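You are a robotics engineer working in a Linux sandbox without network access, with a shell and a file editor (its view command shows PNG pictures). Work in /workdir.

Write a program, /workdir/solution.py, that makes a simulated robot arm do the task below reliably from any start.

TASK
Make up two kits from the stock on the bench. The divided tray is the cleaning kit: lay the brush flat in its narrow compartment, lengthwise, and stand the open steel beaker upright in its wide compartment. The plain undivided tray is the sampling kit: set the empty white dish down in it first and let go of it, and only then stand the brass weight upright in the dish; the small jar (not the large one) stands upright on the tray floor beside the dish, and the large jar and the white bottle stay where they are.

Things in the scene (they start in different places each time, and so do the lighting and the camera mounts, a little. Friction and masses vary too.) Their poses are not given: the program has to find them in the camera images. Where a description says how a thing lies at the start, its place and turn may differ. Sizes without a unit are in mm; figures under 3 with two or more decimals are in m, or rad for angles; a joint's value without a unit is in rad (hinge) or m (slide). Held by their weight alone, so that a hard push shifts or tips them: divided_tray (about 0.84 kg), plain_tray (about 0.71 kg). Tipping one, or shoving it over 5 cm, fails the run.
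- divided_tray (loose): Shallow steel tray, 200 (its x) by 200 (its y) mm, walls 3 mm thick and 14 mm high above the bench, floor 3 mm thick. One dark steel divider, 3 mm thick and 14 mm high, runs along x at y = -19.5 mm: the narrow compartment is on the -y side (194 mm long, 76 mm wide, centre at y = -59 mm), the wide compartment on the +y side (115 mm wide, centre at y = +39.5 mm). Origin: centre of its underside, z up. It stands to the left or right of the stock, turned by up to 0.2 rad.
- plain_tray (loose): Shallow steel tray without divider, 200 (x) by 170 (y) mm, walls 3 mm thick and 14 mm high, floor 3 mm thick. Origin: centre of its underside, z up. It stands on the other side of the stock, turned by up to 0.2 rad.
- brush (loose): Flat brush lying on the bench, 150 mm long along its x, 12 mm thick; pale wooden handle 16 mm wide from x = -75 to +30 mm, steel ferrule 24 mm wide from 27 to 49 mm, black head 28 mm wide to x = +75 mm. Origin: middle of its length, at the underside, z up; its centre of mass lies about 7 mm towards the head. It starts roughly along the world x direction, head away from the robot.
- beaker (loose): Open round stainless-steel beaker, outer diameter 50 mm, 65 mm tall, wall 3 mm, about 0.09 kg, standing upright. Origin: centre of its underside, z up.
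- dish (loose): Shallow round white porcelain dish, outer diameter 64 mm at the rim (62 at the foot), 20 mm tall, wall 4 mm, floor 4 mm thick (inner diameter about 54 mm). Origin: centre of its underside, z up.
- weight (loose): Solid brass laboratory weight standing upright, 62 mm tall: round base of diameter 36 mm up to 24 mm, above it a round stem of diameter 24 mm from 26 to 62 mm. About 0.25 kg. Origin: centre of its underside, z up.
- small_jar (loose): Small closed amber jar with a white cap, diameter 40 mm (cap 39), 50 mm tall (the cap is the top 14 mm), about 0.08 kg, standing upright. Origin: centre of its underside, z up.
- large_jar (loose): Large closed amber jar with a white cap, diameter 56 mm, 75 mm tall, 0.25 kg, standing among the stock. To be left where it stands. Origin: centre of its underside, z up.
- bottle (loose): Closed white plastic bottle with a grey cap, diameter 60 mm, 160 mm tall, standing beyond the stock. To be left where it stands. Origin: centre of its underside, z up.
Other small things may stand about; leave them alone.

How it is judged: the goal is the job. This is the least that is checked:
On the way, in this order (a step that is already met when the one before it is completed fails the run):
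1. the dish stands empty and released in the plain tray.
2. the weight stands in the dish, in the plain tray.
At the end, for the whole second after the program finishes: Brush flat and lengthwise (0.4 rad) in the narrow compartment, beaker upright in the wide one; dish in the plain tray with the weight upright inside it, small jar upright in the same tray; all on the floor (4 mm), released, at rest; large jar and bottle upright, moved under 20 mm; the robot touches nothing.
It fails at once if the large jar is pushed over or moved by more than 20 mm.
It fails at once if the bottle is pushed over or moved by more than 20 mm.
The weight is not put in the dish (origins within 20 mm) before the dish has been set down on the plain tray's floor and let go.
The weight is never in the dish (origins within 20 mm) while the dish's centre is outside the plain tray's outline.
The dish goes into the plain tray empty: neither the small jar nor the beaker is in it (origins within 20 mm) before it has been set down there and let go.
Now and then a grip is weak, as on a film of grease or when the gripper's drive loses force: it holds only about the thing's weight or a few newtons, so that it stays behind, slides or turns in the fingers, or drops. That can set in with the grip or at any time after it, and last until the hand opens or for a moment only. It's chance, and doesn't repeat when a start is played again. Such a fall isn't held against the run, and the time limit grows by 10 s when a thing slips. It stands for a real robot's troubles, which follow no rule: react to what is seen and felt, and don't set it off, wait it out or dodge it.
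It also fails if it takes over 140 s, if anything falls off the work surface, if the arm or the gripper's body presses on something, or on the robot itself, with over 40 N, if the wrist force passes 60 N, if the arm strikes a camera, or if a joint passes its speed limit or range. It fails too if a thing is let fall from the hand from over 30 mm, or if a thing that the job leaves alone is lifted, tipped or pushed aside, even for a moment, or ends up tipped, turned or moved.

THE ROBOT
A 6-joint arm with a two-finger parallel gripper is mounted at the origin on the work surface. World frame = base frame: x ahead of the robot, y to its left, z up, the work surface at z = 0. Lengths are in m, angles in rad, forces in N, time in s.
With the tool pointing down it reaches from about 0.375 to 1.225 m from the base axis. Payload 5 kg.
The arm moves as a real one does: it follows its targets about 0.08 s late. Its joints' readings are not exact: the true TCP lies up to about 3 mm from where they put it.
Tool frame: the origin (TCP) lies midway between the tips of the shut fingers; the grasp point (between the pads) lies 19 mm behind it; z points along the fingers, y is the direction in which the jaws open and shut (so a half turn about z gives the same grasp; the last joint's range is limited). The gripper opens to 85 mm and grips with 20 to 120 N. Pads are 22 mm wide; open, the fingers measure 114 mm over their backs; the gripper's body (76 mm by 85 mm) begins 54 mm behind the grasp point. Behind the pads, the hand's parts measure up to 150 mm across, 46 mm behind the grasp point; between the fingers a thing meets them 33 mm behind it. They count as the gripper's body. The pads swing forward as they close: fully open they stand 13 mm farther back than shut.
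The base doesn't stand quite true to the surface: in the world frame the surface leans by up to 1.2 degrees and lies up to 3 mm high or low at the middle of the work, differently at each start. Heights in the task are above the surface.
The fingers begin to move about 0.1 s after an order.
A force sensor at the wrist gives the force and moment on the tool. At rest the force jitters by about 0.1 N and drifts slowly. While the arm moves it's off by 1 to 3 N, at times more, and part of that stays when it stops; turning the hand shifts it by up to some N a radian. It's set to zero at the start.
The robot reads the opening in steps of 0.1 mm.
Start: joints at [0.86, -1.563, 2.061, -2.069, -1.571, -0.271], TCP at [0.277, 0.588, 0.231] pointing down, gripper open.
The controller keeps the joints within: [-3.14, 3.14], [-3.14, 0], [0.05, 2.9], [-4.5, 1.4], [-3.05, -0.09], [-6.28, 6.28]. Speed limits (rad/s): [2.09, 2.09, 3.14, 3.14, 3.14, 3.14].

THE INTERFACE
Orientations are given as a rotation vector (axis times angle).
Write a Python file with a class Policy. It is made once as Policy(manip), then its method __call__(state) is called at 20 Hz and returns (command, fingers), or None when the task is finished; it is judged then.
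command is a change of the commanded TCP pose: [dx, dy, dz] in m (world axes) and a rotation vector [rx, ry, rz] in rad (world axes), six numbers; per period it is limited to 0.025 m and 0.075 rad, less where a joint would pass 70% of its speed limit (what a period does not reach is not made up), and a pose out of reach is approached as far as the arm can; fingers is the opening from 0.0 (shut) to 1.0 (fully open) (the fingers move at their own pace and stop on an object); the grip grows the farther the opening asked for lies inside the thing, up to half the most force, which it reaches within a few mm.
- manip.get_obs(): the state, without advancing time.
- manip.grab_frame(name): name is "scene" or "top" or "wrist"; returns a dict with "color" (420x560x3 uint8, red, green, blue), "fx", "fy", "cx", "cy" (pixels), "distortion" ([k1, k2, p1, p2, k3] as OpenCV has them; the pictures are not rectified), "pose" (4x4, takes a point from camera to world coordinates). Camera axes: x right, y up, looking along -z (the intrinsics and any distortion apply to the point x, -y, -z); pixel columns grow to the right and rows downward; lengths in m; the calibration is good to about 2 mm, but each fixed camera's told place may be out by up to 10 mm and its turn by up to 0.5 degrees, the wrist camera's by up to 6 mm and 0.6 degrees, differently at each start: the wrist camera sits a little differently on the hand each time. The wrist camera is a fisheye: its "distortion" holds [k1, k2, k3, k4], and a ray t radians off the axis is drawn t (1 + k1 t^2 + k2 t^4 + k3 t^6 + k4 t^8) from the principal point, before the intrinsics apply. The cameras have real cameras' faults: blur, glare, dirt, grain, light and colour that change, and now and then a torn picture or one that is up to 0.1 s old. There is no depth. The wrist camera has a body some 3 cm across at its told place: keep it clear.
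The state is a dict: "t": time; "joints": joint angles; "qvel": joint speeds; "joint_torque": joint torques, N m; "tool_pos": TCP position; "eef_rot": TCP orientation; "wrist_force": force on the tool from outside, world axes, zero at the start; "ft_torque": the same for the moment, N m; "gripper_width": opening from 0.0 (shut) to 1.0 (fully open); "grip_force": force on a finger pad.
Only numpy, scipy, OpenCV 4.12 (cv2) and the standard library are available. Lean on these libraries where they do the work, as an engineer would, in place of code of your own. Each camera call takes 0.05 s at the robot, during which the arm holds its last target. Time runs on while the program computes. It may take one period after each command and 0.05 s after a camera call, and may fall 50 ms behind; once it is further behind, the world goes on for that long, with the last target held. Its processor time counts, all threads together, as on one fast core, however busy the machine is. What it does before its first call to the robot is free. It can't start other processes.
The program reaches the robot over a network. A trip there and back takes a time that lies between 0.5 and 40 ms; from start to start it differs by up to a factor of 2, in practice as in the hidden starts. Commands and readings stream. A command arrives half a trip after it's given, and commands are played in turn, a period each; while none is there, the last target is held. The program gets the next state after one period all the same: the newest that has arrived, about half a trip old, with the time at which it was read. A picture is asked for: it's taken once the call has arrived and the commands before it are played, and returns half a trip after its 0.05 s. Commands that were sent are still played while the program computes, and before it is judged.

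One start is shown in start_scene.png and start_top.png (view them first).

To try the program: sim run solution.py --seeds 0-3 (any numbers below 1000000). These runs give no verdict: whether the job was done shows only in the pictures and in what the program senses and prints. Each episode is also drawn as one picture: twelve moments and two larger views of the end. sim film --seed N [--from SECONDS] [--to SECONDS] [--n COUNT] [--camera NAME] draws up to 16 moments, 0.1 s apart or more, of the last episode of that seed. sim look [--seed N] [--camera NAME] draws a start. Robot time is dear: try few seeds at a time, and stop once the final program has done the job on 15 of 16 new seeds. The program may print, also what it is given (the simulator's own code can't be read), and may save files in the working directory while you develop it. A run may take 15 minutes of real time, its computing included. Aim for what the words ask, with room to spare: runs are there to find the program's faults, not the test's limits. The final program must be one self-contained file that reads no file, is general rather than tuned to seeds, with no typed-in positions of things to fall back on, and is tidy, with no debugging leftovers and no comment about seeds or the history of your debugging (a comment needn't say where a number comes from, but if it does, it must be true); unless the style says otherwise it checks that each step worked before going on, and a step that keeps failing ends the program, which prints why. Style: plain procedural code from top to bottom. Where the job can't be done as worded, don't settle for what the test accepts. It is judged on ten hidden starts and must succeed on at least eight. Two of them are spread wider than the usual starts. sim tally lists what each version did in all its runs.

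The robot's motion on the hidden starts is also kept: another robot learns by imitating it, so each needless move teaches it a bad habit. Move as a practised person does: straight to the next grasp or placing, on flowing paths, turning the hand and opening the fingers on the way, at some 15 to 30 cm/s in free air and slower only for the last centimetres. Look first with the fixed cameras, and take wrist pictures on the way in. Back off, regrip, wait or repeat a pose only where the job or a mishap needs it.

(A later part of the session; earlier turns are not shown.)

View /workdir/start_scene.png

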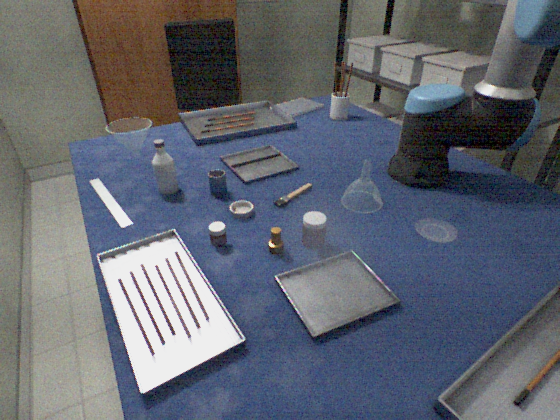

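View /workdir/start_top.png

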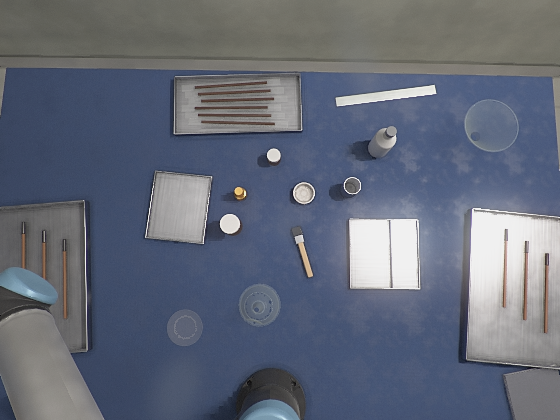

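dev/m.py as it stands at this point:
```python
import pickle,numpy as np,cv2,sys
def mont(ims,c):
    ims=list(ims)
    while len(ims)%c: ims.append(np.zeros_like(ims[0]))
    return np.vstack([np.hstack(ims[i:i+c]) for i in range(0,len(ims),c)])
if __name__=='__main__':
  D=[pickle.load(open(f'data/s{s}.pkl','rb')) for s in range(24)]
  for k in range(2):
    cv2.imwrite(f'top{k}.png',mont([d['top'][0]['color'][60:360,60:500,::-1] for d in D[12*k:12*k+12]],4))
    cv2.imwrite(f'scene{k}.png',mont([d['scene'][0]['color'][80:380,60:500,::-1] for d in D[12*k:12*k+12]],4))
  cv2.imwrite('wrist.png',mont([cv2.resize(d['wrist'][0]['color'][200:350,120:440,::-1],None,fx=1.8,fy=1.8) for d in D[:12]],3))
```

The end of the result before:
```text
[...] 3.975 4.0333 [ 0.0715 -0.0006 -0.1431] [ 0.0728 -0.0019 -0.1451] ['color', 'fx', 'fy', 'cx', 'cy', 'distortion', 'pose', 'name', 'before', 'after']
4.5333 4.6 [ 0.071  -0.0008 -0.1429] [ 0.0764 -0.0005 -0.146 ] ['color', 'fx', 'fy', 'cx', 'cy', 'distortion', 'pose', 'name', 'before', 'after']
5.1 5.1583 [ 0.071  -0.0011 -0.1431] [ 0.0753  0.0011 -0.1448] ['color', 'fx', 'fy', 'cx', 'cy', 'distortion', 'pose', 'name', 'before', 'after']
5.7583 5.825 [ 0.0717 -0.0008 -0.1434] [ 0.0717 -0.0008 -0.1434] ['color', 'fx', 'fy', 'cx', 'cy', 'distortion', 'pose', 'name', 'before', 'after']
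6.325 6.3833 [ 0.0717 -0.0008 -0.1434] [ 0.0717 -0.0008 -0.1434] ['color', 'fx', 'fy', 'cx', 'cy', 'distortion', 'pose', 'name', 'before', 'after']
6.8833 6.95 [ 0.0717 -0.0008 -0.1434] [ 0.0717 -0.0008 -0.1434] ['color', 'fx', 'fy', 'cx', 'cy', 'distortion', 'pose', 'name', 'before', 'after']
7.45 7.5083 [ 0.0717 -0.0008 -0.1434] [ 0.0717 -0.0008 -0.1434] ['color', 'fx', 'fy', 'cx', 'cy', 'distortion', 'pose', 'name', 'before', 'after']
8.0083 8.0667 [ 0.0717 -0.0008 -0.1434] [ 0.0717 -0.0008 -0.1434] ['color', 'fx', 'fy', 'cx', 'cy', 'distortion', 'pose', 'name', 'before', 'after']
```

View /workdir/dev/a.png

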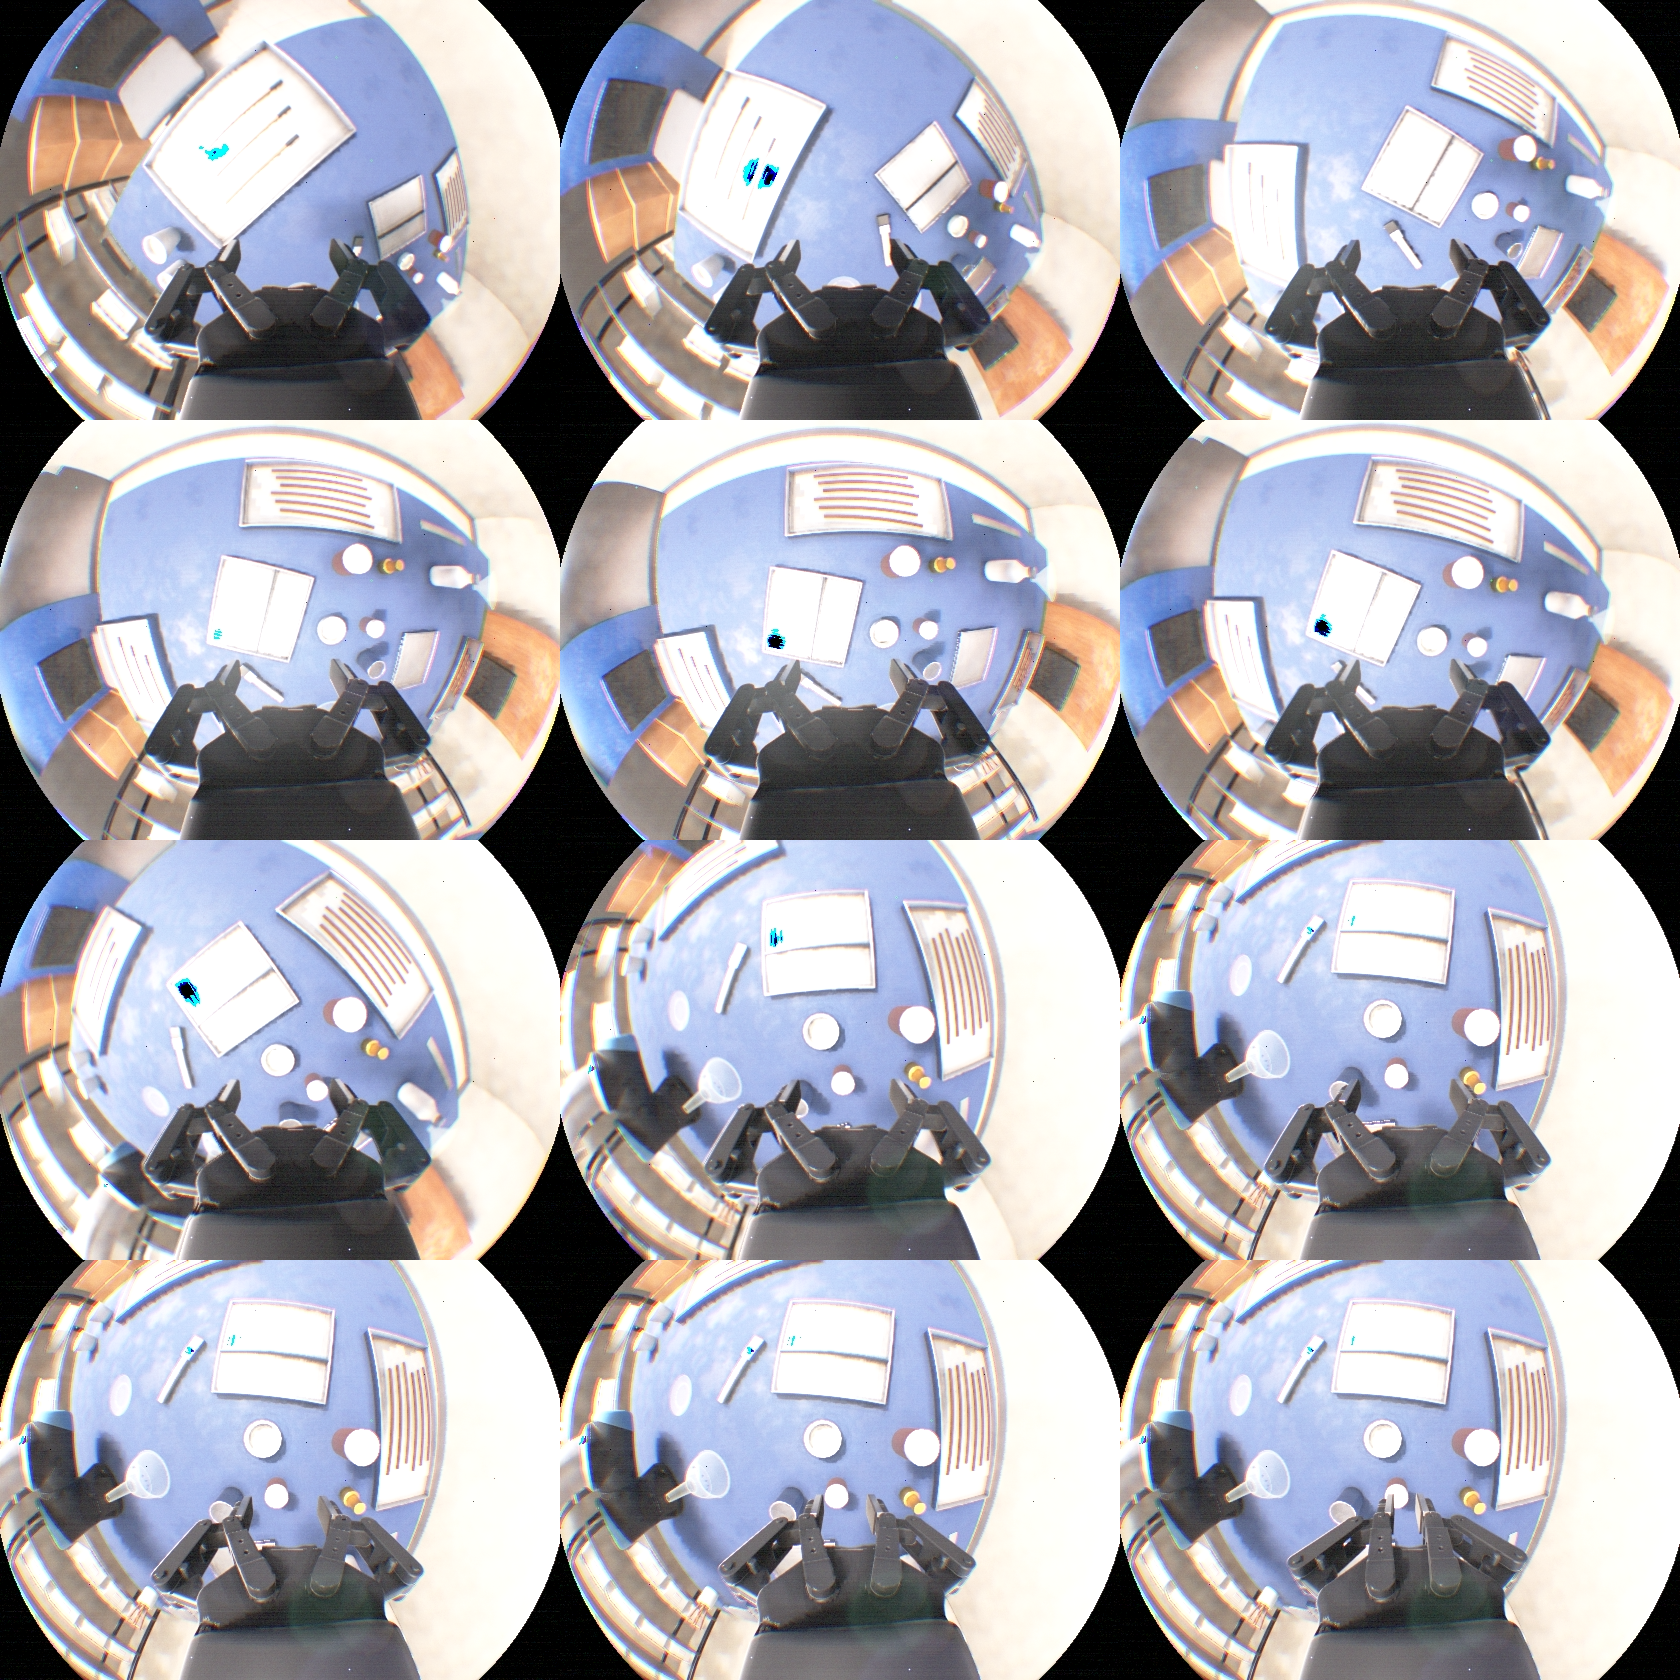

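```bash
cd /workdir/dev; cat > v3.py <<'E'
import pickle,numpy as np,cv2
from m import mont
from scipy.spatial.transform import Rotation as R
ims=[];im2=[]
HE=np.array([[0,0.96,0.2801,0.0717],[1,-0.0002,0.0005,-0.0008],[0.0006,0.2801,-0.96,-0.1434],[0,0,0,1]])
def proj(f,P):
    c=(P-HE[:3,3])@HE[:3,:3]*[1,-1,-1]
    K=np.array([[f['fx'],0,f['cx']],[0,f['fy'],f['cy']],[0,0,1]])
    return cv2.fisheye.projectPoints(c[None].copy(),np.zeros(3),np.zeros(3),K,np.array(f['distortion']))[0][0]
for s in range(4):
    log,fr=pickle.load(open(f'data/p{s}.pkl','rb'))
    if s: ims.append(cv2.resize(fr[15]['color'][60:330,160:440,::-1],None,fx=2.2,fy=2.2,interpolation=cv2.INTER_CUBIC))
    for k in (11,17):
        f=fr[k]; w=f['after']['gripper_width']*.085
        im=cv2.resize(f['color'][225:300,205:355,::-1],None,fx=6,fy=6,interpolation=cv2.INTER_CUBIC)
        im=(255*(im/255.)**.6).astype(np.uint8)
        b=.05715*(np.cos(-.1)-np.sqrt(1-(np.sin(-.1)+w/2/.05715)**2))
        for sg in(-1,1):
            P=np.array([[.011,w/2,-b-.037],[.011,w/2,-b],[-.011,w/2,-b],[-.011,w/2,-b-.037]])*[1,sg,1]
            uv=(proj(f,P)-[205,225]+.5)*6-.5
            cv2.polylines(im,[uv.astype(np.int32)],False,(0,255,0))
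        im2.append(im)
cv2.imwrite('a.png',mont(ims,3));cv2.imwrite('b.png',mont(im2,2))
E
python3 v3.py
```

View /workdir/dev/a.png

View /workdir/dev/b.png

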